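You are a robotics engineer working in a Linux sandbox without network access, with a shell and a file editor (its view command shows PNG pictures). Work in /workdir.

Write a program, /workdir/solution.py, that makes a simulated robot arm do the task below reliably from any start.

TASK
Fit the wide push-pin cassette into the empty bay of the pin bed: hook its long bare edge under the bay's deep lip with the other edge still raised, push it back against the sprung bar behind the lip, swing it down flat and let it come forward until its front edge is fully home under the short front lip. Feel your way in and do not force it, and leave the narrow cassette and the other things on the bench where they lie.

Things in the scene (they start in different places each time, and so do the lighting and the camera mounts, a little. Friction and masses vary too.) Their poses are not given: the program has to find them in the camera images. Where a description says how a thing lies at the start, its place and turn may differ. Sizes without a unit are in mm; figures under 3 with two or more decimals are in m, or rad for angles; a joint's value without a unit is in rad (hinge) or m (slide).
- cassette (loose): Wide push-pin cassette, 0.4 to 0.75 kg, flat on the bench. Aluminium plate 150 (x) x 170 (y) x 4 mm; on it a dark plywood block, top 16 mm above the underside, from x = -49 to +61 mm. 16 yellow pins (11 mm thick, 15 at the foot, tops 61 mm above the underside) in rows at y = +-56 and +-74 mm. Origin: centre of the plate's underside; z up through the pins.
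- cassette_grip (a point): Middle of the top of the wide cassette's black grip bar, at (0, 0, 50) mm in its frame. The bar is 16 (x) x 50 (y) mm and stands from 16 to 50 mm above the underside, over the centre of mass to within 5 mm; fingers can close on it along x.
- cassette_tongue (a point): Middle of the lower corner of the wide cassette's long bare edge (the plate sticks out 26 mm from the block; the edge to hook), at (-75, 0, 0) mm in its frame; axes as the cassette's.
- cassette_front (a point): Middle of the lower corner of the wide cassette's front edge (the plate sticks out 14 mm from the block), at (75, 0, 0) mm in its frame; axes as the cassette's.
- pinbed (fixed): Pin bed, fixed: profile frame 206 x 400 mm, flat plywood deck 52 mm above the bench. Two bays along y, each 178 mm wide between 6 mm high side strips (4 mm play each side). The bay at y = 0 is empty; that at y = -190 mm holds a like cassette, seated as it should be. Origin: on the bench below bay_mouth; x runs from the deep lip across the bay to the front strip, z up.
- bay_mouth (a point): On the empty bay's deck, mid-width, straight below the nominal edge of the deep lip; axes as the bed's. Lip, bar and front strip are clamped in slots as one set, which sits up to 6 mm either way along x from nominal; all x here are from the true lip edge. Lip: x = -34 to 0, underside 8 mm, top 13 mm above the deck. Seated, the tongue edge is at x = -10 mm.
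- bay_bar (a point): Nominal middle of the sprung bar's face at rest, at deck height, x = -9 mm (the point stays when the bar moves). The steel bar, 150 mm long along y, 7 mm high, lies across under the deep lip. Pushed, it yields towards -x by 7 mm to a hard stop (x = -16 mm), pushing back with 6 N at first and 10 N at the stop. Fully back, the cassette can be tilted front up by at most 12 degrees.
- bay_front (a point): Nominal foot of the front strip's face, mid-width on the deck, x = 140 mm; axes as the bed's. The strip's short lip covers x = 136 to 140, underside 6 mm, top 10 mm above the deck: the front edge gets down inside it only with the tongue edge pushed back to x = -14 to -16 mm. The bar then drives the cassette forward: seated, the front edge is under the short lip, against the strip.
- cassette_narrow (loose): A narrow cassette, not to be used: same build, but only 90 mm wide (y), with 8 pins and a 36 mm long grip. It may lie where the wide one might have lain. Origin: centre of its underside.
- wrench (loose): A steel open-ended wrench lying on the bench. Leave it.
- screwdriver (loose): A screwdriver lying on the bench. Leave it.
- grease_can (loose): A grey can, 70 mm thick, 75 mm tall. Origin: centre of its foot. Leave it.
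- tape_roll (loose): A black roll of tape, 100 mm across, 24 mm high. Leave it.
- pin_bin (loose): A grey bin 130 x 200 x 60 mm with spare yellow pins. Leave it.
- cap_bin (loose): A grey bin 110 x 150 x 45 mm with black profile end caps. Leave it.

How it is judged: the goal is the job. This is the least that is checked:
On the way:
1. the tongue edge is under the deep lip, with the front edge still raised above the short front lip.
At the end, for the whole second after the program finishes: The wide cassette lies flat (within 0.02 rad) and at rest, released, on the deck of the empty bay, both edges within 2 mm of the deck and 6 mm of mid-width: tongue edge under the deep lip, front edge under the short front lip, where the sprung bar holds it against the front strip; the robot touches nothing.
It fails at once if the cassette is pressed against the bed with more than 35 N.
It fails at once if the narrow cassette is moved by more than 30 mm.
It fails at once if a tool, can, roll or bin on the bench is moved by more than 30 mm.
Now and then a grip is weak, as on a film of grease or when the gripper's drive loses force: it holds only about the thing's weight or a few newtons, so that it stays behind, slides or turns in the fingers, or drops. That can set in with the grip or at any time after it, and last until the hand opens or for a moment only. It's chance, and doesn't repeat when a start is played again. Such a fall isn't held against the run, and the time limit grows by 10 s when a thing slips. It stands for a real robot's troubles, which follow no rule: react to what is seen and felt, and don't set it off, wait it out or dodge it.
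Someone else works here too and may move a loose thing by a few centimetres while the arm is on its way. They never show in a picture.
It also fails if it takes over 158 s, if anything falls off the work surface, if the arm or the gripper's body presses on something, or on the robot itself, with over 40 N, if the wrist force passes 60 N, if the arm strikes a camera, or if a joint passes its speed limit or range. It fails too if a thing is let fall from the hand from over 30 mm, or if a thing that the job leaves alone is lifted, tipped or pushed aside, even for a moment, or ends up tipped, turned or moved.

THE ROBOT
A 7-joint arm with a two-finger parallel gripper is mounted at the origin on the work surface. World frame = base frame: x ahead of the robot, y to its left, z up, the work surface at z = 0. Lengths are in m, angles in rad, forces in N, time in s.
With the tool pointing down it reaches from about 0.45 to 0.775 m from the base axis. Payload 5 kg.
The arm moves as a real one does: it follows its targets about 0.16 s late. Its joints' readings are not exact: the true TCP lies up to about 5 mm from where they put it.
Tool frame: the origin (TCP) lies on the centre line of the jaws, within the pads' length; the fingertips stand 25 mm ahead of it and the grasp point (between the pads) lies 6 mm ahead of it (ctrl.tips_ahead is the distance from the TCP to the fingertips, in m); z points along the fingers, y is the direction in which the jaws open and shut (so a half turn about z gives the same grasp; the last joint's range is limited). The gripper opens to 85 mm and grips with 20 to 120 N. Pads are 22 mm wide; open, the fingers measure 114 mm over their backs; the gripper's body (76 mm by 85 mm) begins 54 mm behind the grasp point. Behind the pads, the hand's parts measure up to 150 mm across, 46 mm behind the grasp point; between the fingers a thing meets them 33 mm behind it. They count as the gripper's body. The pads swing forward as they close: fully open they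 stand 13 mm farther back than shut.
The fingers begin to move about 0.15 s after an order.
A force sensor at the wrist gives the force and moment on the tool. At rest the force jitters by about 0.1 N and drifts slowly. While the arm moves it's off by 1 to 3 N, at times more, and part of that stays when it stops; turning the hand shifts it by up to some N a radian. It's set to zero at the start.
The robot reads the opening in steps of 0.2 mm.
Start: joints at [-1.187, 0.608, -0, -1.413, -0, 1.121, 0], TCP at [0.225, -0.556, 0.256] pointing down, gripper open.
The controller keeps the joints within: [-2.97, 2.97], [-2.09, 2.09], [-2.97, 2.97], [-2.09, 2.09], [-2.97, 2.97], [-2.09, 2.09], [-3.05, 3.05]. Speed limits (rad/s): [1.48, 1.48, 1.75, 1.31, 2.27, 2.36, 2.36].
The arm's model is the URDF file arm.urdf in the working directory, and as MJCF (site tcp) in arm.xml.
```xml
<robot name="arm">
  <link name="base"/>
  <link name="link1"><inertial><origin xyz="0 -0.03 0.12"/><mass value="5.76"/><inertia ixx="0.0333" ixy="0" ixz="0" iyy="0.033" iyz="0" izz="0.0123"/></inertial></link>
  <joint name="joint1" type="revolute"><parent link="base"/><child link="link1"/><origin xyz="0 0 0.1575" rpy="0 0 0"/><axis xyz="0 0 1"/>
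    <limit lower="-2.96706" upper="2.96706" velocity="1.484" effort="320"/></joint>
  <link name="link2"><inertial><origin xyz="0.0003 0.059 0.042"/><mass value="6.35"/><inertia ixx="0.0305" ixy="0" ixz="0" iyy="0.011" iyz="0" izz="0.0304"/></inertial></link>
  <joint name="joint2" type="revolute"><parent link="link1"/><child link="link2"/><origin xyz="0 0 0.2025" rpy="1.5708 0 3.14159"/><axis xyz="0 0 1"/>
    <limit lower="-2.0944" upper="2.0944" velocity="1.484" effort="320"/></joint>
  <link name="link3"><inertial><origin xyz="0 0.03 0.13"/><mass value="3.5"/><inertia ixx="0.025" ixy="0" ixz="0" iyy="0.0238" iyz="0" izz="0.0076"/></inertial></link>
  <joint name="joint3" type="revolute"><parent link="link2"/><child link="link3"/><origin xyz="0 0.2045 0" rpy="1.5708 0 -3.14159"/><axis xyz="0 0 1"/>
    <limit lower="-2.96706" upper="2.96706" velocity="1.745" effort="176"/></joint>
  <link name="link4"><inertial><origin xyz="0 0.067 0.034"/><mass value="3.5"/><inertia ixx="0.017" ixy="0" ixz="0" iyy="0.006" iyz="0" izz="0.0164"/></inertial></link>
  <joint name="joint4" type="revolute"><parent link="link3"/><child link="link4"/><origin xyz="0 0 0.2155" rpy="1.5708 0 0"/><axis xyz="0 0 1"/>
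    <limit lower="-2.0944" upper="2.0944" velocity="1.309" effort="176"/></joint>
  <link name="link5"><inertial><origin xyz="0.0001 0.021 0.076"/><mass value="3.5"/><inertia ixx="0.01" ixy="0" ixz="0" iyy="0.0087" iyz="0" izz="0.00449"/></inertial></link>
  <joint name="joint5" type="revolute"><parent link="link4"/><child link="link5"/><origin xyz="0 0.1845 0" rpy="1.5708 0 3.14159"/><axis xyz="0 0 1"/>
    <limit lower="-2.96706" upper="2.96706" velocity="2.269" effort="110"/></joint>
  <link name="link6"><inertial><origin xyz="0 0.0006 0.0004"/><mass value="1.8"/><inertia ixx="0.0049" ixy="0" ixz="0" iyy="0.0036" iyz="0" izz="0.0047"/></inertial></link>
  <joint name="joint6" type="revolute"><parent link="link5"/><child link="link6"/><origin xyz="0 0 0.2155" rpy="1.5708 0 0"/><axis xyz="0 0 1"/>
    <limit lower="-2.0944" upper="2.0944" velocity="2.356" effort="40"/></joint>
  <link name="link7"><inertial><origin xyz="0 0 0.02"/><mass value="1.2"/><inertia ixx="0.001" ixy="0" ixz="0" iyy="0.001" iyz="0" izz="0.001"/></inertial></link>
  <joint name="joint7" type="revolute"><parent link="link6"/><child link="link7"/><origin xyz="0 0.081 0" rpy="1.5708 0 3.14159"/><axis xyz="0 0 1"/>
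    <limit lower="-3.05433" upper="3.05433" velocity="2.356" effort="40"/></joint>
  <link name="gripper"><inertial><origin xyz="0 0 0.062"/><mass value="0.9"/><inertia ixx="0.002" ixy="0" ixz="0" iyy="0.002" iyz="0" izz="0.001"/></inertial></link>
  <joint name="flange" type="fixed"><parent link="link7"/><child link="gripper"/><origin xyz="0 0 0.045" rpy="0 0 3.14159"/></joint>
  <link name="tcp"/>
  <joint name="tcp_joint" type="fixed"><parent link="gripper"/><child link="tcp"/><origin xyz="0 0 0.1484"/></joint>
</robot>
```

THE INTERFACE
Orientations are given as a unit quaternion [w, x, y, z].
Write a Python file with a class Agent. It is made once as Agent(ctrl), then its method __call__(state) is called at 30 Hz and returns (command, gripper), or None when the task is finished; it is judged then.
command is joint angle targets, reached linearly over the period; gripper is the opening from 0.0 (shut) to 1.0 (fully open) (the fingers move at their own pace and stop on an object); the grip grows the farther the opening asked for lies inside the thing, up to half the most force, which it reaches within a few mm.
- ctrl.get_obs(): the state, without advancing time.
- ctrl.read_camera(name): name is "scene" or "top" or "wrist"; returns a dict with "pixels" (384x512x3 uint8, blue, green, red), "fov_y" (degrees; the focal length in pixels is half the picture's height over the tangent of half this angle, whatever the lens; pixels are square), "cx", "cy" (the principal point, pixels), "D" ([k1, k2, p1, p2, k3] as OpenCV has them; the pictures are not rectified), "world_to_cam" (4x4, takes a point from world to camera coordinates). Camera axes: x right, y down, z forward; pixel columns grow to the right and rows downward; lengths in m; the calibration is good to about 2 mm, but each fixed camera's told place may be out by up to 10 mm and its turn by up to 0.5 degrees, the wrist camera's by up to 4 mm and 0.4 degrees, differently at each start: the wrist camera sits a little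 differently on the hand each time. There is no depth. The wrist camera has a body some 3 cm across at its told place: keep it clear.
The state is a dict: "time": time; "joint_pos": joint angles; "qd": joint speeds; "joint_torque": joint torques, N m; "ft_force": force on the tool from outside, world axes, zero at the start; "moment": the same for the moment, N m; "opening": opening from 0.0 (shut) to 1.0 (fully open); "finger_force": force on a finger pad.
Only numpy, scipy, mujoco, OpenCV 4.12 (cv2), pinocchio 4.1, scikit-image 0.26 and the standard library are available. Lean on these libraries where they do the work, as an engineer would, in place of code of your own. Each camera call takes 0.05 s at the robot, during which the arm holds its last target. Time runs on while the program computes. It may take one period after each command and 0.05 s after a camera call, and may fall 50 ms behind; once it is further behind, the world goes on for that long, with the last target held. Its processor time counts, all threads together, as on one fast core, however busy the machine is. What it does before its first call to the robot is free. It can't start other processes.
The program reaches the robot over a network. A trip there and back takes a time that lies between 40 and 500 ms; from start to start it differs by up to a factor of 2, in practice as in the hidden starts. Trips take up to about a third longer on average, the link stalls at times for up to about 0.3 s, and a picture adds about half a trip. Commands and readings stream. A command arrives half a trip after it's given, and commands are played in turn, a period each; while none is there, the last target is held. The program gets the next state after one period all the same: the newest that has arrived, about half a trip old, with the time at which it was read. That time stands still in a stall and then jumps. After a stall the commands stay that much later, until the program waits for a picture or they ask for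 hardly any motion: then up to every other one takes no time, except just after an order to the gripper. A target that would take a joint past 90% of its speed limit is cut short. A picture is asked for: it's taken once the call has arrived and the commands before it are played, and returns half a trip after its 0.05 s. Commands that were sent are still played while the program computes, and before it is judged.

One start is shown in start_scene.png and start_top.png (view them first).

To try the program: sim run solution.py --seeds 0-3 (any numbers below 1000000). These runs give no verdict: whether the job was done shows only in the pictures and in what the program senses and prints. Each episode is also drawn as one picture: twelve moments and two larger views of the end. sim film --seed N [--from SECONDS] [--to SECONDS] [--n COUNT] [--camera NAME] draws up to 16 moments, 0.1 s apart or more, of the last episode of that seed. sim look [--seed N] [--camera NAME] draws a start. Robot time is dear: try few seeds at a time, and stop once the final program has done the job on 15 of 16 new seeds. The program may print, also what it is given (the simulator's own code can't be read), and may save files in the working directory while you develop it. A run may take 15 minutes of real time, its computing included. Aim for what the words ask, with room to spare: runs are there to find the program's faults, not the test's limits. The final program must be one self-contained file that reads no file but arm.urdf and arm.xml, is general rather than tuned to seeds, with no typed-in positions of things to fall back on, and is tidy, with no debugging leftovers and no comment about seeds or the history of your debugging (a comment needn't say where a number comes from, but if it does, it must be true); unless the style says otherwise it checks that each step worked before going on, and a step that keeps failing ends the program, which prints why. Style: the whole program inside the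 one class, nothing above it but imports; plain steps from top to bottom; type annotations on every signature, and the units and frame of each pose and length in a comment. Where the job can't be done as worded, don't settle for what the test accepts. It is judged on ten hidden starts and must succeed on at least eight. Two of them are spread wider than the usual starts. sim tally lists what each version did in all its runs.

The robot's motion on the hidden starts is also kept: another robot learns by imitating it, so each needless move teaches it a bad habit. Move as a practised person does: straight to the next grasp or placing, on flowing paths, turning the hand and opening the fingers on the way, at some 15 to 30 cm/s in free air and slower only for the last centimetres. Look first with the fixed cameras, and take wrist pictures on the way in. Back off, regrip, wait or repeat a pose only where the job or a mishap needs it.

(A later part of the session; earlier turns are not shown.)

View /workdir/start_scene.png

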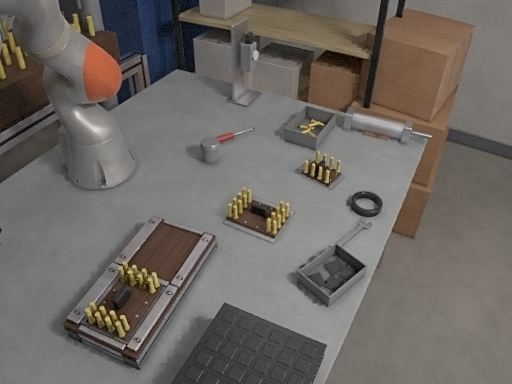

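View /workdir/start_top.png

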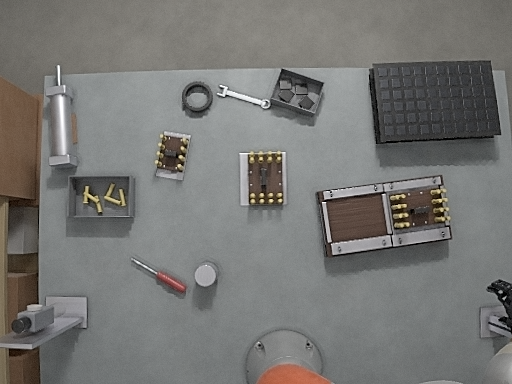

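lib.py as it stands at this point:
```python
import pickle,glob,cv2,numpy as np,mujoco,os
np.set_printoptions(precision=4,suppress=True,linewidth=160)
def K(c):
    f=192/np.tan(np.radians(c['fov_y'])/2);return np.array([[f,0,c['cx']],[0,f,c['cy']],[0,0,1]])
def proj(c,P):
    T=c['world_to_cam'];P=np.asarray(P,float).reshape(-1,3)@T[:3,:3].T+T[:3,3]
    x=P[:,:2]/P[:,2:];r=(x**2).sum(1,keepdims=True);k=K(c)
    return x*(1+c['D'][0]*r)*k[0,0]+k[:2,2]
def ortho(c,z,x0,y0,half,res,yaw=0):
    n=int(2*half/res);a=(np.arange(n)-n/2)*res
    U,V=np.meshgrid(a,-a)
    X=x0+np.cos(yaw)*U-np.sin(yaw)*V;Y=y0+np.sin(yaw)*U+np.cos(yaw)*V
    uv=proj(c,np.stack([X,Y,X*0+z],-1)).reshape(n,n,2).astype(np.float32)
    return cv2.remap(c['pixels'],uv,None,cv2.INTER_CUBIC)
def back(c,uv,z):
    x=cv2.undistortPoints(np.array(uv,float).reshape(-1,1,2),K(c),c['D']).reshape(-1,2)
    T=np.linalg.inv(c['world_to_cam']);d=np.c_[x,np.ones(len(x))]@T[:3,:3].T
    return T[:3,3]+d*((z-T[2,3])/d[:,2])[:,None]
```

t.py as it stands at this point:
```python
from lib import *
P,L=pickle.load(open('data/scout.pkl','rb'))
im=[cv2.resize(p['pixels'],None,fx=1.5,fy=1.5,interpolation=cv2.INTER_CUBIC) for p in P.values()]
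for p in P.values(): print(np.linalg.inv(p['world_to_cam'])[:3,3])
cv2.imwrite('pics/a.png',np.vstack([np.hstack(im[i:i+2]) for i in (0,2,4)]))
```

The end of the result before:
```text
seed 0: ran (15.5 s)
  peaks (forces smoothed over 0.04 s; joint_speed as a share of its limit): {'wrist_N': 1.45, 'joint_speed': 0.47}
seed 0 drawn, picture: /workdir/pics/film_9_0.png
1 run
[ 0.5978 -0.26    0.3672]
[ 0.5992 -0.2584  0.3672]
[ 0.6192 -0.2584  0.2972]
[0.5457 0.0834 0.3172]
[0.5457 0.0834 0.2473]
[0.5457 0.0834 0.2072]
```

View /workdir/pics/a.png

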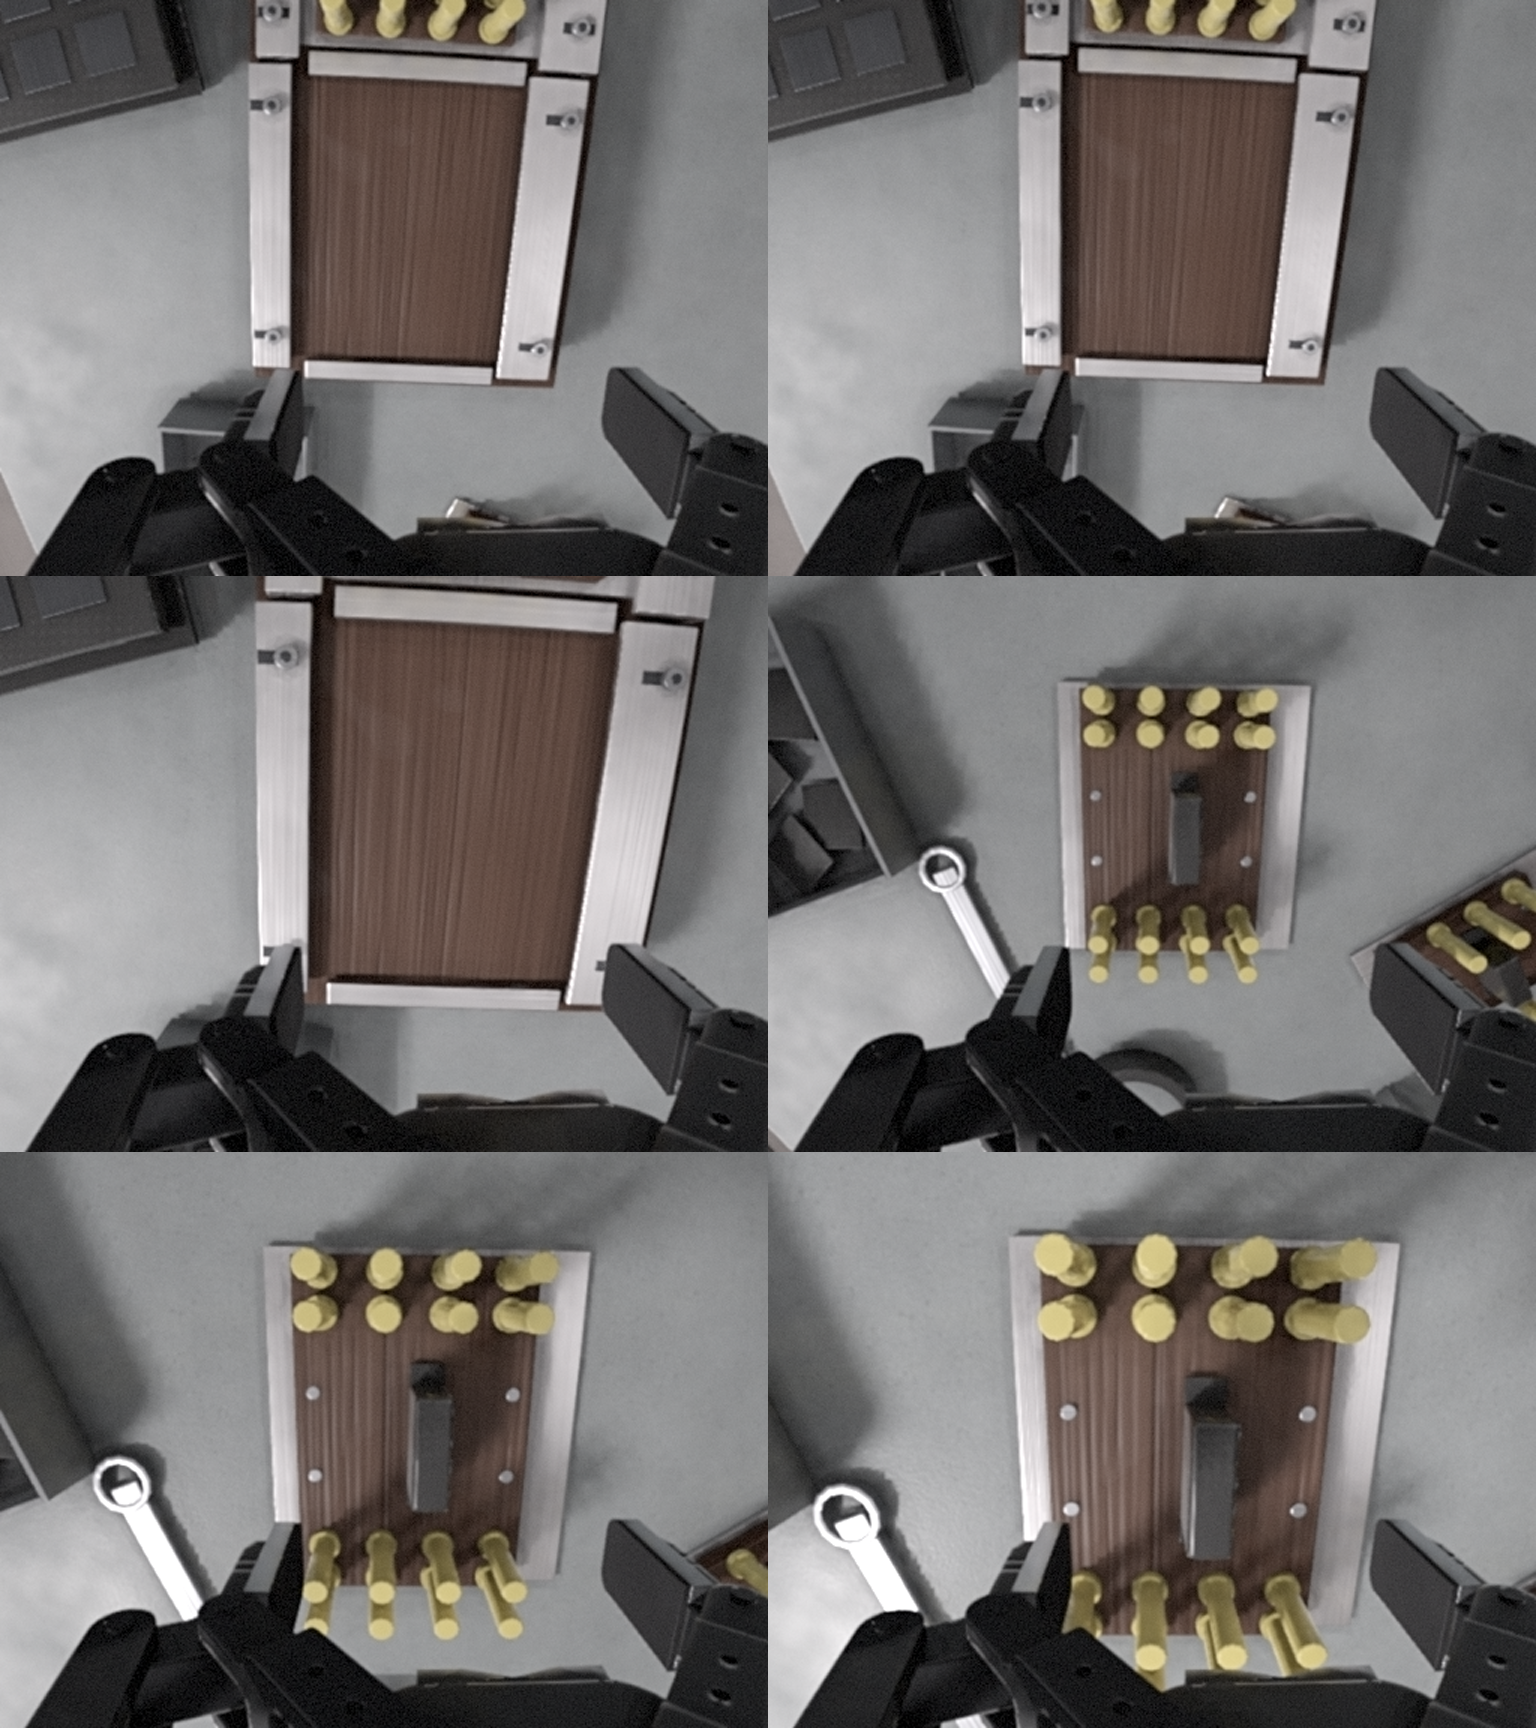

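```bash
cd /workdir; cat > t.py <<'E'
from lib import *
P,L=pickle.load(open('data/scout.pkl','rb'))
def grid(im,res):
    n=im.shape[0]
    for k in range(-120,121,10):
        p=int(round(n/2+k/1000/res))
        cv2.line(im,(p,0),(p,12),(0,0,255));cv2.line(im,(0,p),(12,p),(0,0,255))
        if k%20==0: cv2.putText(im,str(k),(p-10,24),0,.35,(255,0,0));cv2.putText(im,str(-k),(14,p+4),0,.35,(255,0,0))
    return im
r=1/3000
ims=[ortho(P['bay1'],.063,.59,-.2,.13,r,np.radians(-9)),ortho(P['cas0'],.061,.564,.15,.13,r,np.radians(-32)),ortho(P['cas1'],.016,.564,.15,.13,r,np.radians(-32)),ortho(P['cas1'],.061,.564,.15,.13,r,np.radians(-32))]
ims=[grid(i,r) for i in ims]
cv2.imwrite('pics/a.png',np.vstack([np.hstack(ims[:2]),np.hstack(ims[2:])]))
t=np.array([l[0]['time'] for l in L]);F=np.array([l[0]['ft_force'] for l in L]);M=np.array([l[0]['moment'] for l in L])
for i in range(0,len(L),8): print(i,round(t[i],3),F[i],M[i],np.abs(L[i][0]['joint_pos']-L[i][1]).max().round(5))
E
python t.py; python -c "import matplotlib"
```

View /workdir/pics/a.png

```text
0 0.0 [0. 0. 0.] [-0.0014 -0.0009 -0.0021] 4e-05
8 0.067 [-0.0017  0.0831 -0.0021] [0.0003 0.0007 0.0011] 0.01917
16 0.333 [-0.0822  0.0264 -0.0387] [-0.0044  0.008  -0.0037] 0.10889
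24 0.608 [-0.8905 -0.3973  0.0451] [-0.029   0.031  -0.0031] 0.27548
32 0.867 [-0.822  -1.1809 -0.4757] [-0.0399  0.0316 -0.0025] 0.46426
40 1.158 [ 0.3673 -0.4702 -0.084 ] [-0.0393  0.0139 -0.0029] 0.57595
48 1.392 [ 0.7626  0.2718 -0.327 ] [-0.0301 -0.0155 -0.0043] 0.62364
56 1.658 [ 2.1592 -0.6512  0.7801] [-0.0131 -0.0566 -0.0036] 0.52476
64 1.925 [4.0011 0.3264 0.0307] [ 0.0149 -0.1189 -0.0045] 0.35269
72 2.225 [ 2.7306 -0.8998  0.3193] [-0.0138 -0.1237 -0.0043] 0.15628
80 3.15 [ 3.1318 -1.4725 -0.224 ] [-0.0507 -0.1042 -0.0038] 5e-05
88 3.417 [ 3.1517 -1.452  -0.1042] [-0.0485 -0.1107 -0.0013] 1e-05
96 4.308 [ 3.1288 -1.4428 -0.1773] [-0.0538 -0.0955 -0.0032] 0.00994
104 4.567 [ 3.1068 -1.4491 -0.0376] [-0.05   -0.1089 -0.0006] 0.05884
112 4.842 [ 2.7691 -1.5286  0.7895] [-0.0527 -0.0996 -0.005 ] 0.10324
120 5.108 [ 2.2502 -1.532  -0.2751] [-0.053  -0.094  -0.0003] 0.07413
128 5.375 [ 3.1337 -1.2069 -0.6034] [-0.0458 -0.1096  0.0059] 0.02158
136 6.258 [ 3.0563 -1.3606  0.0249] [-0.0463 -0.1146  0.0022] 0.00016
144 6.508 [ 3.0055 -1.4299  0.0314] [-0.0497 -0.1033  0.0004] 0.0171
152 6.767 [ 3.0471 -1.4881  0.0278] [-0.0498 -0.1025 -0.0011] 0.08364
160 7.05 [ 3.1366 -2.3014  0.2573] [-0.0777 -0.1126  0.0042] 0.19839
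168 7.325 [ 3.827  -2.021  -0.0228] [-0.0921 -0.1095 -0.0021] 0.31656
176 7.592 [ 3.5074 -2.3793 -0.3185] [-0.0924 -0.1255  0.003 ] 0.3977
184 7.85 [ 4.3723 -2.2221  0.3632] [-0.1015 -0.1373  0.0036] 0.41672
192 8.117 [ 3.458  -2.1285  0.5434] [-0.0853 -0.1354  0.0009] 0.35512
200 8.375 [ 3.8059 -3.5405  0.0978] [-0.0815 -0.1397  0.0045] 0.24305
208 8.642 [ 4.3487 -3.9281 -0.2628] [-0.0779 -0.15    0.0093] 0.11385
216 8.908 [ 4.3985 -3.3021  0.1642] [-0.0944 -0.1562  0.0111] 0.03048
224 9.175 [ 4.5679 -3.3098  0.0569] [-0.1106 -0.1593  0.0014] 0.0029
232 10.042 [ 4.5472 -3.5695  0.1363] [-0.1321 -0.1599  0.0101] 0.01705
240 10.3 [ 4.6343 -3.6383  0.2405] [-0.1282 -0.1599  0.0066] 0.07722
248 10.583 [ 4.5321 -3.5922  1.1032] [-0.1226 -0.1559  0.0061] 0.11406
256 10.867 [ 3.9346 -4.0706  0.0359] [-0.1235 -0.1486  0.0118] 0.06764
264 11.125 [ 4.2223 -3.7476 -0.5432] [-0.1268 -0.1591  0.0076] 0.01645
272 11.958 [ 4.6069 -3.4062  0.0382] [-0.1154 -0.1572  0.0132] 0.00063
280 12.233 [ 4.5865 -3.3235  0.0362] [-0.1211 -0.1519  0.0054] 0.01913
288 12.525 [ 4.5811 -3.17    0.2781] [-0.1188 -0.1633  0.0084] 0.05219
296 12.792 [ 4.2977 -3.1524  0.3194] [-0.1219 -0.1569  0.0137] 0.05322
304 13.058 [ 4.6696 -3.368   0.1023] [-0.121  -0.1651  0.0097] 0.02192
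312 13.308 [ 4.6382 -3.5993 -0.3433] [-0.1269 -0.1612  0.0079] 0.00407
Traceback (most recent call last):
  File "<string>", line 1, in <module>
    import matplotlib
ModuleNotFoundError: No module named 'matplotlib'
```

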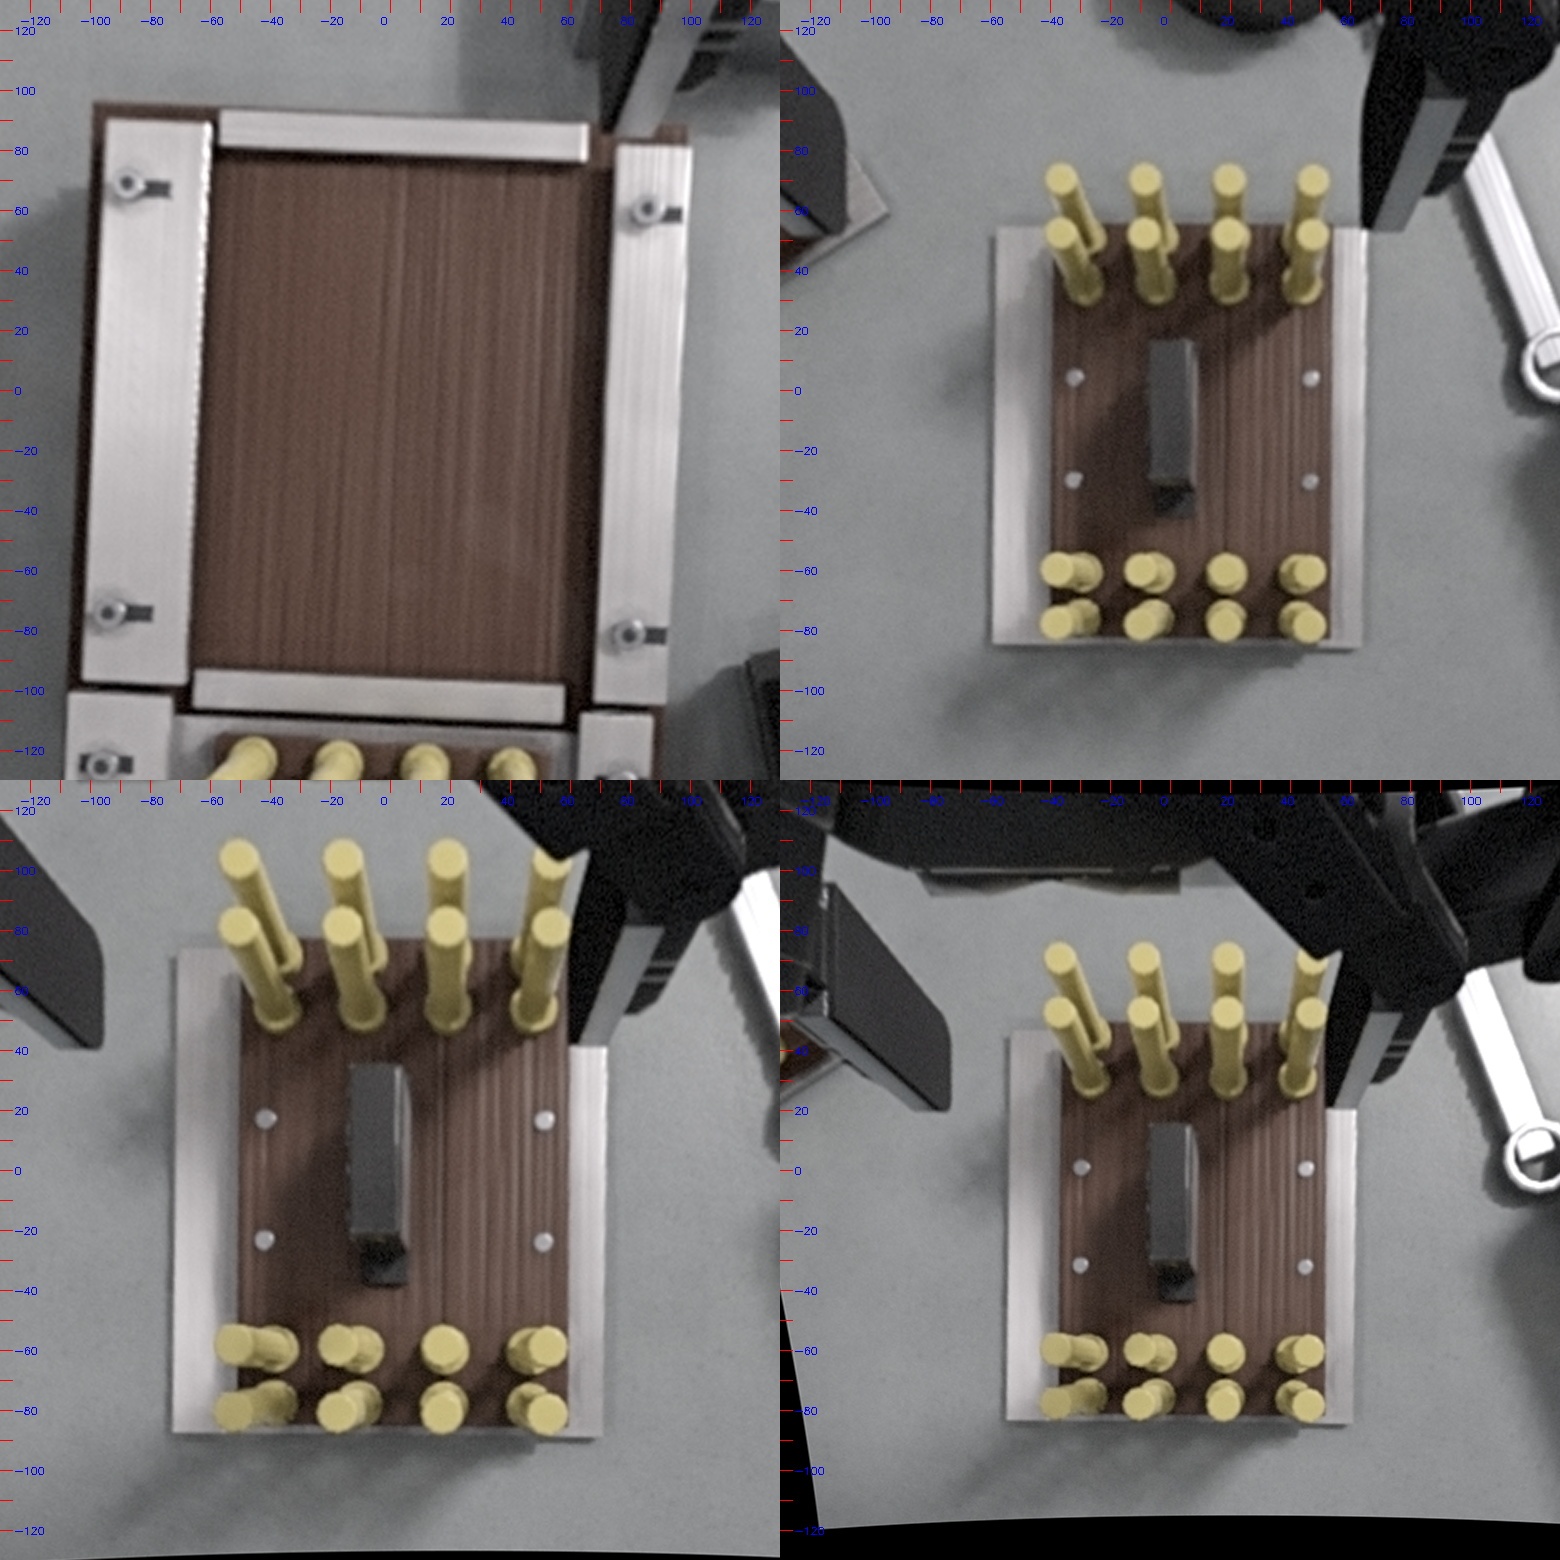

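```bash
cd /workdir; cat > vis.py <<'E'
from collections.abc import Callable, Generator

import cv2
import mujoco
import numpy as np
from scipy.ndimage import map_coordinates
from scipy.spatial.transform import Rotation


class Agent:
    DECK = 0.052
    PINS = np.array([(x, y) for x in (-0.036, -0.008, 0.020, 0.048) for y in (-0.074, -0.056, 0.056, 0.074)])
    CELL = 0.003
    YELLOW, WOOD, METAL, BLACK = 1, 2, 3, 4

    #VISION
    # ------------------------------------------------------------------ vision

    def photograph(self, camera: str) -> dict:
        """Take a picture and add its yellow, red and brightness channels (grey levels)."""
        picture = self.ctrl.read_camera(camera)
        blue, green, red = cv2.split(cv2.GaussianBlur(picture["pixels"].astype(np.float32), (0, 0), 0.6))
        picture.update(yellow=green - blue, red=red - green, bright=(blue + green + red) / 3)
        picture["pins"] = np.clip((green - blue) / (green + 20) * 5 - 0.6, 0, 1)
        picture["wood"] = np.clip((red - green) / (red + 10) * 8 - 0.6, 0, 1) * (1 - picture["pins"])
        return picture

    def project(self, picture: dict, points: np.ndarray) -> np.ndarray:
        """Pixels (column, row) of world points (m)."""
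        seen = self.apply(picture["world_to_cam"], points)
        ray = seen[..., :2] / np.maximum(seen[..., 2:], 0.01)
        spread = np.minimum((ray ** 2).sum(-1, keepdims=True), 2.0)
        focal = picture["pixels"].shape[0] / 2 / np.tan(np.radians(picture["fov_y"]) / 2)
        return focal * ray * (1 + picture["D"][0] * spread + picture["D"][1] * spread ** 2) + (picture["cx"], picture["cy"])

    def sample(self, picture: dict, channel: str, frame: np.ndarray, xs: np.ndarray, ys: np.ndarray, z: float) -> np.ndarray:
        """A channel seen on the grid xs, ys at height z (m, in `frame`); rows run along y."""
        x, y = np.meshgrid(xs, ys)
        pixels = self.project(picture, self.apply(frame, np.stack([x, y, np.full_like(x, z)], -1)))
        return cv2.remap(picture[channel], pixels.astype(np.float32), None, cv2.INTER_LINEAR)

    def match(self, plan: np.ndarray, template: np.ndarray, axis: np.ndarray, yaws: np.ndarray,
              frame: np.ndarray, count: int) -> list[tuple[float, np.ndarray]]:
        """The best separate places of a template in a square plan view over `axis` (m, in `frame`): score, world pose."""
        size = len(template)
        scores = np.array([cv2.filter2D(plan, -1, cv2.warpAffine(
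            template, cv2.getRotationMatrix2D((size // 2, size // 2), -np.degrees(yaw), 1), (size, size)),
            borderType=cv2.BORDER_CONSTANT) for yaw in yaws])
        best, found = scores.max(0), []
        for _ in range(count):
            _, score, _, (column, row) = cv2.minMaxLoc(best)
            found.append((score, frame @ self.pose((axis[column], axis[row], 0), yaw=yaws[scores[:, row, column].argmax()])))
            cv2.circle(best, (column, row), int(0.13 / self.CELL), -1.0, -1)
        return found

    def find_pin_patterns(self, picture: dict, frame: np.ndarray, radius: float, count: int) -> list[tuple[float, np.ndarray]]:
        """Wide cassettes lying on the xy plane of `frame` within `radius` (m): score and world pose of the block's middle."""
        axis = np.arange(-radius - 0.09, radius + 0.09, self.CELL)
        upright = np.min([self.sample(picture, "pins", frame, axis, axis, z) for z in (0.025, 0.041, 0.057)], 0)
        x, y = np.meshgrid(*2 * [np.arange(-36, 37) * self.CELL])
        template = sum(np.exp(-((x - px) ** 2 + (y - py) ** 2) / 0.006 ** 2) for px, py in self.PINS - self.PINS.mean(0))
        outline = (abs(x) < 0.065) & (abs(y) < 0.09)
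        template = template / template.sum() - outline / outline.sum()
        return self.match(upright, template.astype(np.float32), axis, np.radians(np.arange(0, 180, 4)), frame, count)

    def outline(self, picture: dict, solids: list, pose: np.ndarray) -> tuple[np.ndarray, np.ndarray, np.ndarray]:
        """Visible silhouette of convex solids: points (m, model frame), outward image normals, materials in and out."""
        eye = np.linalg.inv(picture["world_to_cam"] @ pose)[:3, 3]
        order = sorted(solids, key=lambda s: (s[1][:, 2].max() > 0.03, -np.linalg.norm(s[1].mean(0) - eye) * (s[1][:, 2].max() > 0.03)))
        labels = np.zeros(picture["pixels"].shape[:2], np.uint8)
        ends, owners = [], []
        for label, (_, corners) in enumerate(order, 1):
            pixels = self.project(picture, self.apply(pose, corners))
            hull = cv2.convexHull(pixels.astype(np.float32), returnPoints=False)[:, 0]
            cv2.fillConvexPoly(labels, np.round(pixels[hull] * 16).astype(np.int32), label, shift=4)
            ends.append(np.stack([corners[hull], corners[np.roll(hull, -1)]], 1))
            owners.append(np.full(len(hull), label))
        ends, owners = np.concatenate(ends), np.concatenate(owners)
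        counts = np.ceil(np.linalg.norm(ends[:, 1] - ends[:, 0], axis=1) / 0.004).astype(int)
        share = np.concatenate([(np.arange(n) + 0.5) / n for n in counts])[:, None]
        ends, owners = np.repeat(ends, counts, 0), np.repeat(owners, counts)
        points = ends[:, 0] + share * (ends[:, 1] - ends[:, 0])
        along = np.diff(self.project(picture, self.apply(pose, ends)), axis=1)[:, 0]
        normals = along[:, ::-1] * (1, -1) / (np.linalg.norm(along, axis=1, keepdims=True) + 1e-9)
        pixels = self.project(picture, self.apply(pose, points))
        inside, near, far = (map_coordinates(labels, (pixels + k * normals).T[::-1], order=0) for k in (-1.5, 1.5, 4))
        material = np.array([0] + [s[0] for s in order])
        keep = (inside == owners) & (material[near] == material[far]) & (material[near] != material[owners])
        keep &= ((pixels > 4) & (pixels < np.array(labels.shape[::-1]) - 5)).all(1)
        return points[keep], normals[keep], np.stack([material[owners], material[near]], 1)[keep]

    def fit(self, picture: dict, solids: list, edges: dict, start: np.ndarray, slack: tuple,
            reaches: tuple = (0.005, 0.003, 0.0015)) -> tuple[np.ndarray, float]:
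        """Refine a world pose until the model's outline lies on the picture's edges; also the share that does.

        edges: (material inside, outside) -> (channel, sign of its step outwards, least step per pixel).
        slack: how far the pose may be from `start` (m along, rad about the model's axes); reaches: search widths (m).
        """
        def place(change: np.ndarray) -> np.ndarray:
            return start @ self.pose(change[:3], turn=change[3:])

        change, stiffness, share = np.zeros(6), np.diag(1 / np.square(slack)), 0.0
        for reach in reaches:
            points, normals, materials = self.outline(picture, solids, place(change))
            wanted = np.array([tuple(pair) in edges for pair in materials], bool)
            points, normals, materials = points[wanted], normals[wanted], materials[wanted]
            if len(points) < 30:
                return start, 0.0
            pixels = self.project(picture, self.apply(place(change), points))
            depth = (picture["world_to_cam"] @ place(change))[2, 3]
            width = max(2.0, reach / depth * picture["pixels"].shape[0])
            offsets = np.arange(-width - 0.5, width + 0.6, 0.25)
            lines = (pixels[:, None] + offsets[:, None] * normals[:, None]).astype(np.float32)
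            steps = np.zeros((len(points), len(offsets) - 4))
            for pair, (channel, sign, least) in edges.items():
                profile = cv2.remap(picture[channel], lines, None, cv2.INTER_CUBIC, borderMode=cv2.BORDER_REPLICATE)
                rows = (materials == pair).all(1)
                steps[rows] = (sign / least * (profile[:, 4:] - profile[:, :-4]))[rows]
            peak = steps.argmax(1)
            hit = (steps.max(1) > 1) & (peak > 0) & (peak < steps.shape[1] - 1)
            targets = ((pixels * normals).sum(1) + offsets[2:-2][peak])
            for _ in range(5):
                trials = np.array([self.apply(place(change + 1e-5 * d), points) for d in np.eye(7, 6, -1)])
                across = (self.project(picture, trials) * normals).sum(-1)
                misfit, jacobian = targets - across[0], (across[1:] - across[0]) / 1e-5
                weighted = jacobian * hit / (1 + (misfit / (width / 4)) ** 2) / 4
                change += np.linalg.solve(weighted @ jacobian.T + stiffness, weighted @ misfit - stiffness @ change)
            share = float(np.mean(hit & (abs(misfit) < 1.2)))
            self.dbg = (pixels, normals, misfit, hit, points, materials)  #DBG
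        return place(change), share

    def fit_cassette(self, picture: dict, start: np.ndarray, slack: tuple, reaches: tuple = (0.005, 0.003, 0.0015)) -> tuple[np.ndarray, float]:
        """The cassette's world pose from its pins and its block, and the share of their outline found."""
        edges = {(self.YELLOW, outside): ("yellow", -1, 4.0) for outside in (0, self.WOOD, self.METAL, self.BLACK)}
        edges[self.WOOD, self.METAL] = ("bright", 1, 5.0)
        return self.fit(picture, self.cassette_solids, edges, start, slack, reaches)

    def facing(self, picture: dict, pose: np.ndarray) -> float:
        """Evidence that plate edges and grip bar are where the cassette's world pose puts them."""
        ys, evidence = np.arange(-0.04, 0.041, 0.002), 0.0
        for x in (-0.075, 0.075):
            profile = self.sample(picture, "bright", pose, x + np.arange(-0.004, 0.0041, 0.001), ys, 0.003).mean(0)
            evidence += min(abs(profile[3:] - profile[:-3]).max() / 20, 1.0)
        bar = self.sample(picture, "red", pose, np.arange(-0.007, 0.0071, 0.001), ys[12:-12], 0.045).mean()
        return evidence - bar / 5

    def orient(self, picture: dict, pose: np.ndarray) -> np.ndarray:
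        """Pins and block look the same after a half turn about the block's middle: pick the right world pose."""
        turned = pose @ self.pose((2 * self.PINS[:, 0].mean(), 0, 0), yaw=np.pi)
        self.dbg_flip = [self.facing(picture, p) for p in (pose, turned)]  #DBG
        return max(pose, turned, key=lambda p: self.facing(picture, p))

    def fit_bay(self, picture: dict, guess: np.ndarray) -> tuple[np.ndarray, float]:
        """The empty bay's world pose from a wrist picture, and the share of its strips' outline found."""
        frame, axis = guess @ self.pose((0.068, 0, 0)), np.arange(-0.15, 0.15, self.CELL)
        x, y = np.meshgrid(*2 * [np.arange(-42, 43) * self.CELL])
        deck = (abs(x) < 0.068) & (abs(y) < 0.089)
        rim = (abs(x) < 0.088) & (abs(y) < 0.101) & ~deck
        plan = self.sample(picture, "wood", frame, axis, axis, 0.008)
        template = (deck / deck.sum() - rim / rim.sum()).astype(np.float32)
        middle = self.match(plan, template, axis, np.radians(np.arange(-8, 9, 2)), frame, 1)[0][1]
        return self.fit(picture, self.bay_solids, {(self.METAL, self.WOOD): ("bright", -1, 6.0)},
                        middle @ self.pose((-0.068, 0, 0)), (0.01, 0.01, 0.004, 0.004, 0.004, 0.05), (0.007, 0.004, 0.002))

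    # ---------------------------------------------------------------- geometry

    def build_models(self) -> None:
        """Convex solids (material, corners in m) of the cassette and of the bay, each in its own frame."""
        def box(xs: tuple, ys: tuple, zs: tuple) -> np.ndarray:
            return np.array([(x, y, z) for x in xs for y in ys for z in zs])

        def rod(centre: np.ndarray, radius: float, zs: tuple) -> np.ndarray:
            return np.array([(centre[0] + radius * np.cos(a), centre[1] + radius * np.sin(a), z)
                             for a in np.arange(12) * np.pi / 6 for z in zs])

        self.cassette_solids = [
            (self.METAL, box((-0.075, 0.075), (-0.085, 0.085), (0, 0.004))),
            (self.WOOD, box((-0.049, 0.061), (-0.083, 0.083), (0.004, 0.016))),
            (self.BLACK, box((-0.008, 0.008), (-0.025, 0.025), (0.016, 0.050))),
            *[(self.YELLOW, rod(pin, 0.0076, (0.016, 0.020))) for pin in self.PINS],
            *[(self.YELLOW, rod(pin, 0.0056, (0.020, 0.061))) for pin in self.PINS]]
        self.bay_solids = [
            (self.WOOD, box((-0.030, 0.155), (-0.100, 0.095), (-0.001, 0))),
            (self.METAL, box((0.006, 0.122), (-0.101, -0.089), (0, 0.006))),
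            (self.METAL, box((0.006, 0.122), (0.089, 0.101), (0, 0.006))),
            (self.METAL, box((-0.034, 0), (-0.093, 0.093), (0.008, 0.013))),
            (self.METAL, box((0.136, 0.160), (-0.093, 0.093), (0.006, 0.010)))]

    @staticmethod
    def pose(position: tuple | np.ndarray = (0, 0, 0), yaw: float = 0.0, turn: tuple | np.ndarray = (0, 0, 0)) -> np.ndarray:
        """4x4 pose from a position (m) and either a yaw or a rotation vector (rad)."""
        result = np.eye(4)
        result[:3, :3], result[:3, 3] = cv2.Rodrigues(np.add(turn, (0.0, 0.0, yaw)))[0], position
        return result

    @staticmethod
    def apply(pose: np.ndarray, points: tuple | np.ndarray) -> np.ndarray:
        """Points (m) given in the frame `pose`, expressed in its parent frame."""
        return np.asarray(points) @ pose[:3, :3].T + pose[:3, 3]
E
cat >> lib.py <<'E'
from scipy.spatial.transform import Rotation as Rot
class C:
    def read_camera(s,p): return dict(p)
def show(T): return np.r_[T[:3,3]*1000,Rot.from_matrix(T[:3,:3]).as_euler('xyz',degrees=True)].round(2)
def draw(a,pic,s=2):
    im=cv2.resize(pic['pixels'],None,fx=s,fy=s,interpolation=cv2.INTER_CUBIC)
    px,n,mis,hit=a.dbg[:4]
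    for p,m,h in zip(px,mis,hit): cv2.circle(im,tuple(np.round((p+.5)*s-.5).astype(int)),1,(0,255,0) if h and abs(m)<1.2 else (0,0,255),-1)
    return im
E
cat > t.py <<'E'
from lib import *
from vis import Agent
import time
cv2.setNumThreads(1)
a=Agent();a.ctrl=C();a.build_models()
ims=[]
for i in range(8):
    D=pickle.load(open(f'data/s{i}.pkl','rb'));p=a.photograph(D['top']);t=time.time()
    f=a.find_pin_patterns(p,a.pose((.55,0,0)),.55,4)
    print(i,[(round(s,2),show(T)[[0,1,5]]) for s,T in f],time.time()-t)
    T=max([x[1] for x in f[:2]],key=lambda T:T[1,3])@a.pose((-.006,0,0))
    T,sh=a.fit_cassette(p,T,(.01,.01,.002,.003,.003,.1));T=a.orient(p,T);print('   ',show(T),sh,a.dbg_flip)
    ims.append(ortho(p,.01,T[0,3],T[1,3],.12,.0007,np.radians(show(T)[5])))
cv2.imwrite('pics/b.png',np.vstack([np.hstack(ims[:4]),np.hstack(ims[4:])]))
P,L=pickle.load(open('data/scout.pkl','rb'));ims=[]
for n,p in P.items():
    p=a.photograph(p);t=time.time()
    if n[0]=='b':
        T,sh=a.fit_bay(p,a.pose((.53,-.19,.052),yaw=-.15))
    else:
        s,T=a.find_pin_patterns(p,a.pose((.55,.16,0)),.06,1)[0]; print(s)
        T,sh=a.fit_cassette(p,T@a.pose((-.006,0,0)),(.01,.01,.01,.05,.05,.1));T=a.orient(p,T);print(a.dbg_flip)
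    print(n,show(T),sh,time.time()-t);ims.append(draw(a,p,1.5))
cv2.imwrite('pics/a.png',np.vstack([np.hstack(ims[i:i+2]) for i in (0,2,4)]))
E
python t.py
```

View /workdir/pics/a.png

View /workdir/pics/b.png

```text
0 [(0.44, array([ 561., -409.,  172.])), (0.41, array([561., 149., 148.])), (0.25, array([ 579., -280.,  172.])), (0.23, array([636., 254., 144.]))] 0.5308196544647217
    [567.25 152.68   0.05  -0.    -0.   -32.48] 0.6775147928994083 [np.float32(-1.699729), np.float32(1.2382936)]
1 [(0.34, array([474., 374., 104.])), (0.26, array([ 513., -271.,   12.])), (0.19, array([597., 413., 104.])), (0.16, array([348., 344., 104.]))] 0.5228989124298096
    [473.7  386.35   0.04  -0.    -0.   -72.17] 0.637065637065637 [np.float32(-1.21174), np.float32(1.4682443)]
2 [(0.35, array([ 396., -568.,  172.])), (0.31, array([414., 320., 104.])), (0.21, array([ 408., -439.,  176.])), (0.18, array([537., 359., 108.]))] 0.4732534885406494
    [415.34 334.53  -0.11  -0.    -0.   -74.1 ] 0.9961832061068703 [np.float32(-1.3897809), np.float32(1.3694513)]
3 [(0.41, array([ 543., -430.,  172.])), (0.34, array([513., 152., 152.])), (0.21, array([ 558., -301.,  176.])), (0.2, array([ 525., -559.,  172.]))] 0.4854106903076172
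    [528.49 151.81  -0.17   0.    -0.01 151.67] 0.8622754491017964 [np.float32(1.0588362), np.float32(-1.2818234)]
4 [(0.37, array([ 567., -400.,    4.])), (0.25, array([483.,  92.,  88.])), (0.19, array([ 564., -271.,    0.])), (0.18, array([ 573., -529.,    0.]))] 0.4846179485321045
    [490.91  87.96  -0.16   0.    -0.    85.38] 0.9545454545454546 [np.float32(0.79917926), np.float32(-2.1213484)]
5 [(0.31, array([ 459., -451.,    0.])), (0.27, array([516., 341.,  40.])), (0.16, array([ 459., -319.,    0.])), (0.15, array([ 456., -580.,  176.]))] 0.5185592174530029
    [ 527.62  347.73   -0.06    0.     -0.01 -138.62] 0.9676258992805755 [np.float32(0.13682729), np.float32(1.4894245)]
6 [(0.33, array([ 507., -490.,  176.])), (0.32, array([549.,   2.,  36.])), (0.18, array([ 513., -361.,    0.])), (0.17, array([ 627., -103.,   36.]))] 0.5109612941741943
    [553.68  -3.75  -0.08   0.01   0.    35.88] 0.9767441860465116 [np.float32(1.3234643), np.float32(-1.5421958)]
7 [(0.39, array([ 423., -520.,  176.])), (0.37, array([483., 254.,  48.])), (0.23, array([ 429., -391.,    0.])), (0.21, array([579., 167.,  48.]))] 0.5079376697540283
    [486.81 254.09  -0.22  -0.     0.01  48.42] 0.9884169884169884 [np.float32(0.98867536), np.float32(-2.3708096)]
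bay0 [ 526.24 -194.59   55.88    0.03   -0.02  -11.56] 0.9502762430939227 0.022551774978637695
bay1 [ 526.2  -194.62   55.74    0.03   -0.03  -11.51] 0.9395604395604396 0.023024559020996094
bay2 [ 525.99 -194.52   56.98    0.03   -0.07  -11.49] 0.9084967320261438 0.022754669189453125
0.40564239025115967
[np.float32(-1.2613273), np.float32(1.5975442)]
cas0 [560.94 147.33  -0.14  -0.     0.11 -32.54] 0.930835734870317 0.08145833015441895
0.4213981032371521
[np.float32(-1.2032473), np.float32(1.6242679)]
cas1 [560.75 147.47   0.6    0.01  -0.02 -32.52] 0.9045092838196287 0.08354067802429199
0.3154144585132599
[np.float32(-1.2872857), np.float32(1.6123397)]
cas2 [560.76 147.74   0.83   0.18  -0.17 -32.5 ] 0.7645631067961165 0.08431720733642578
```

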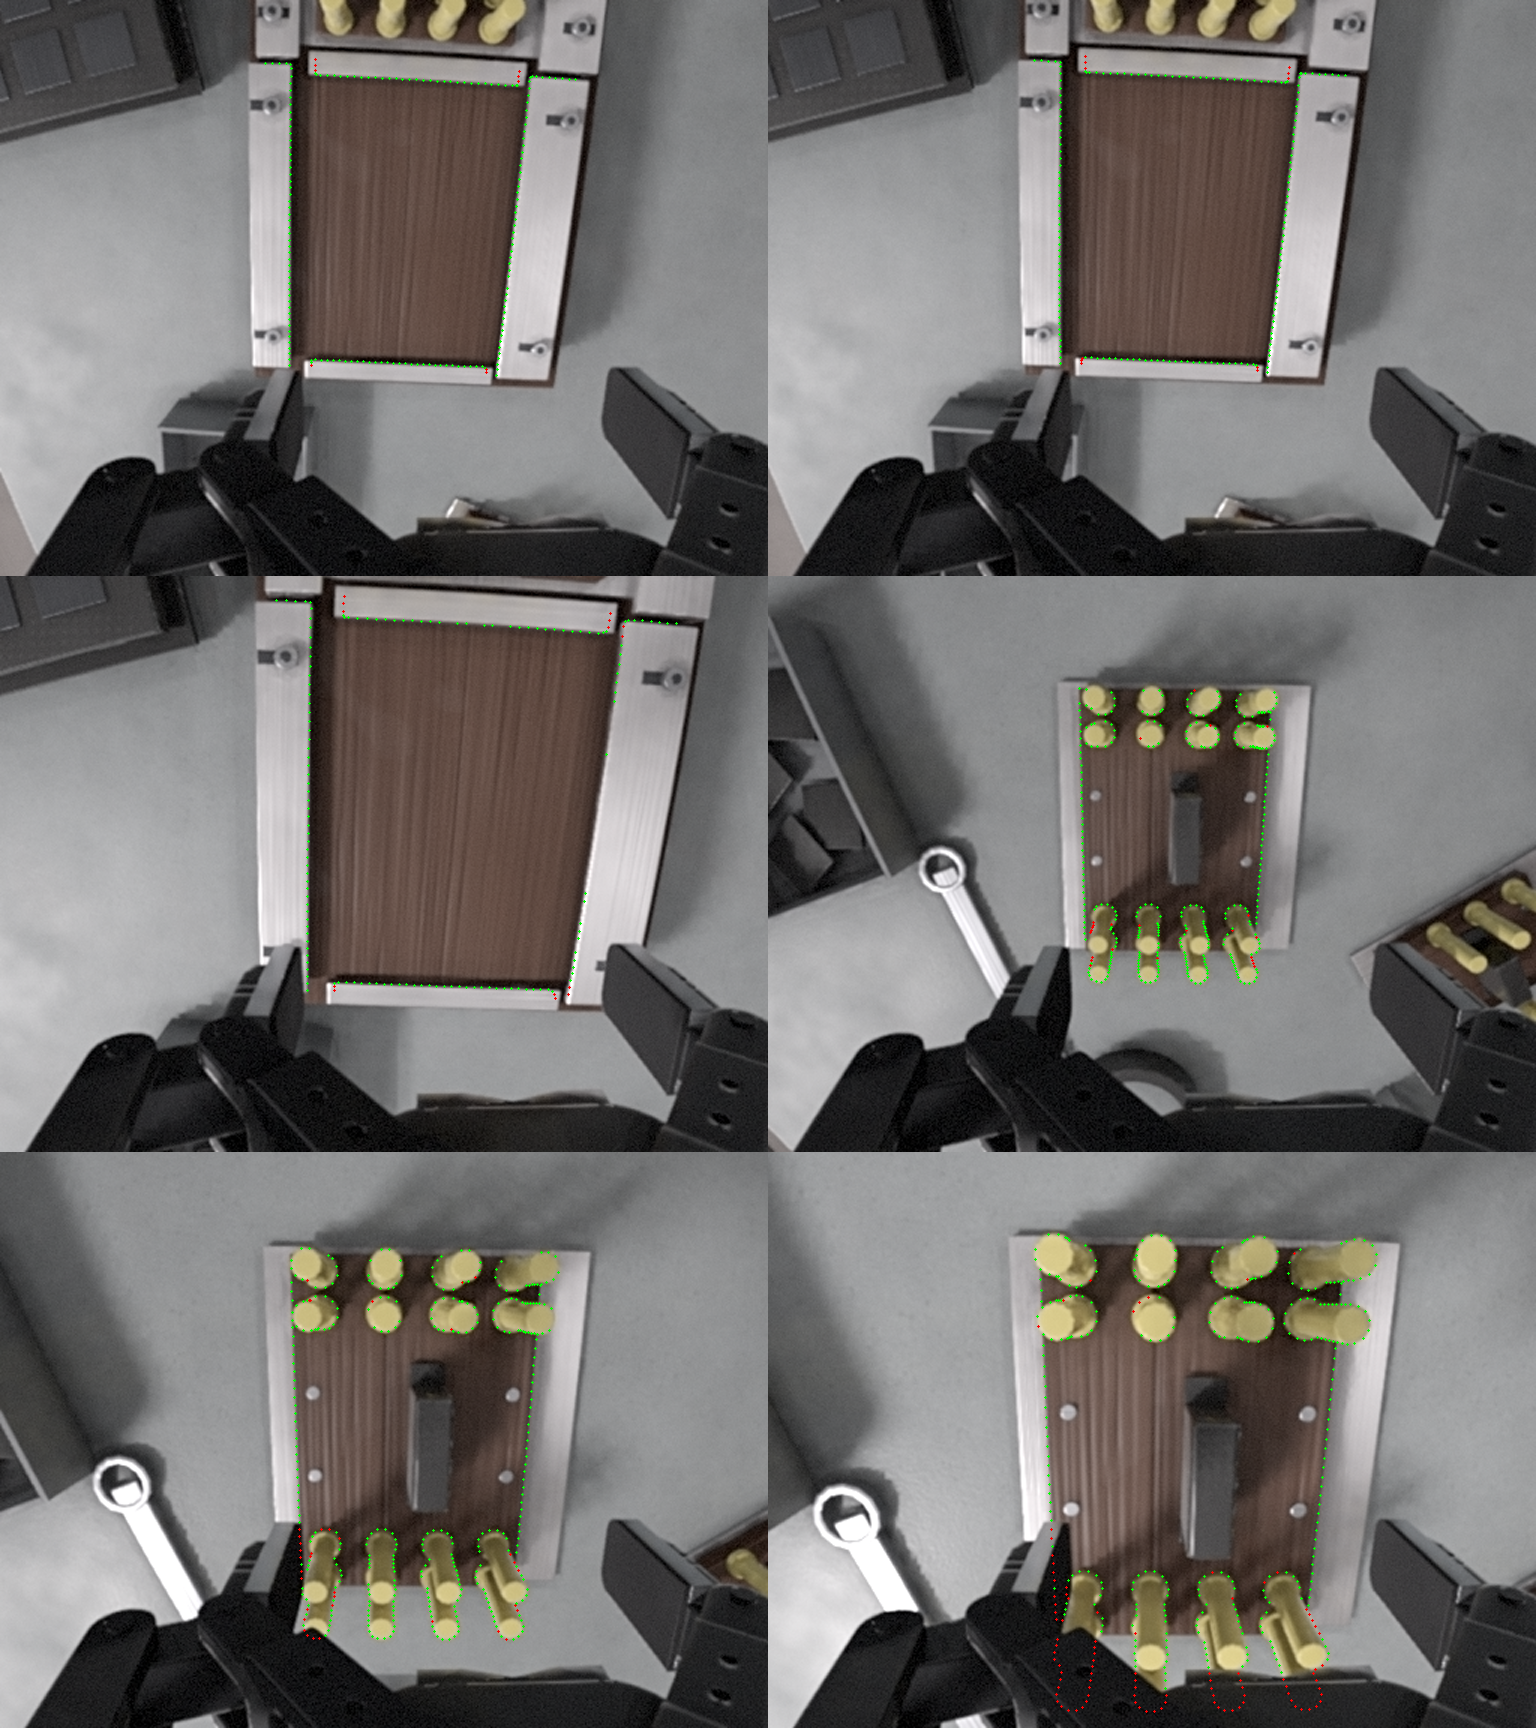

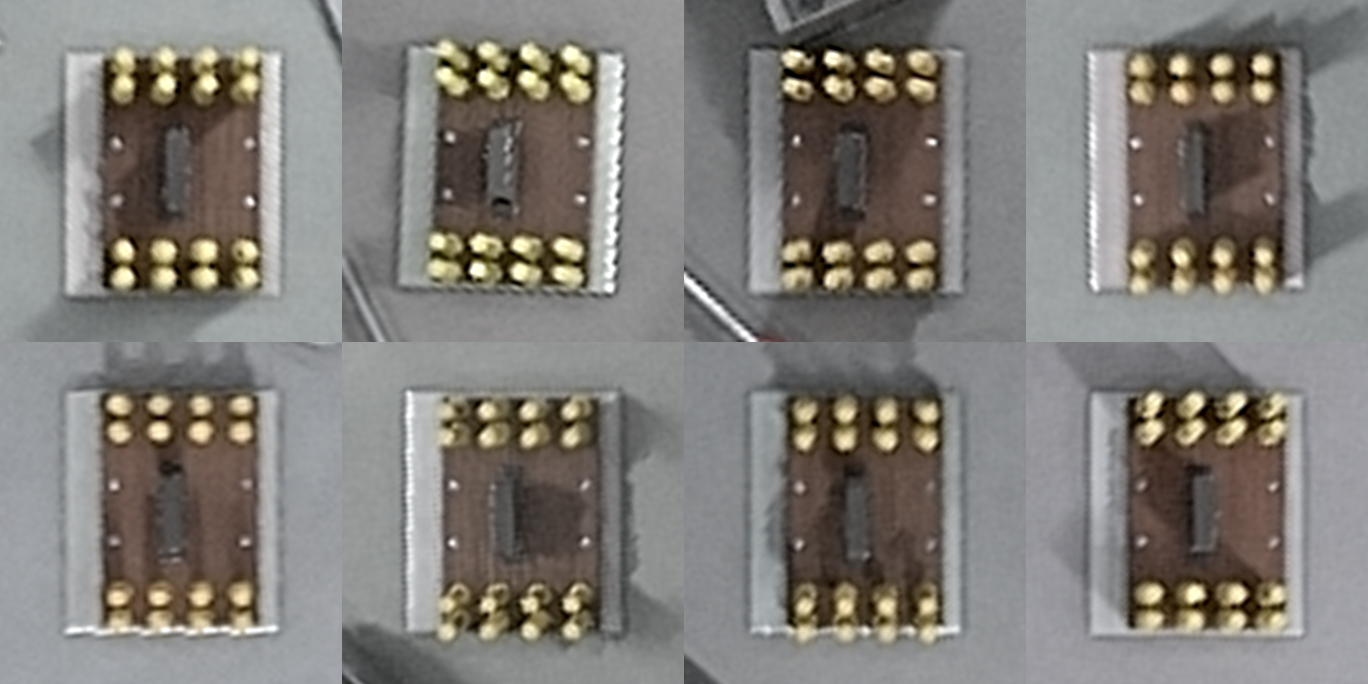

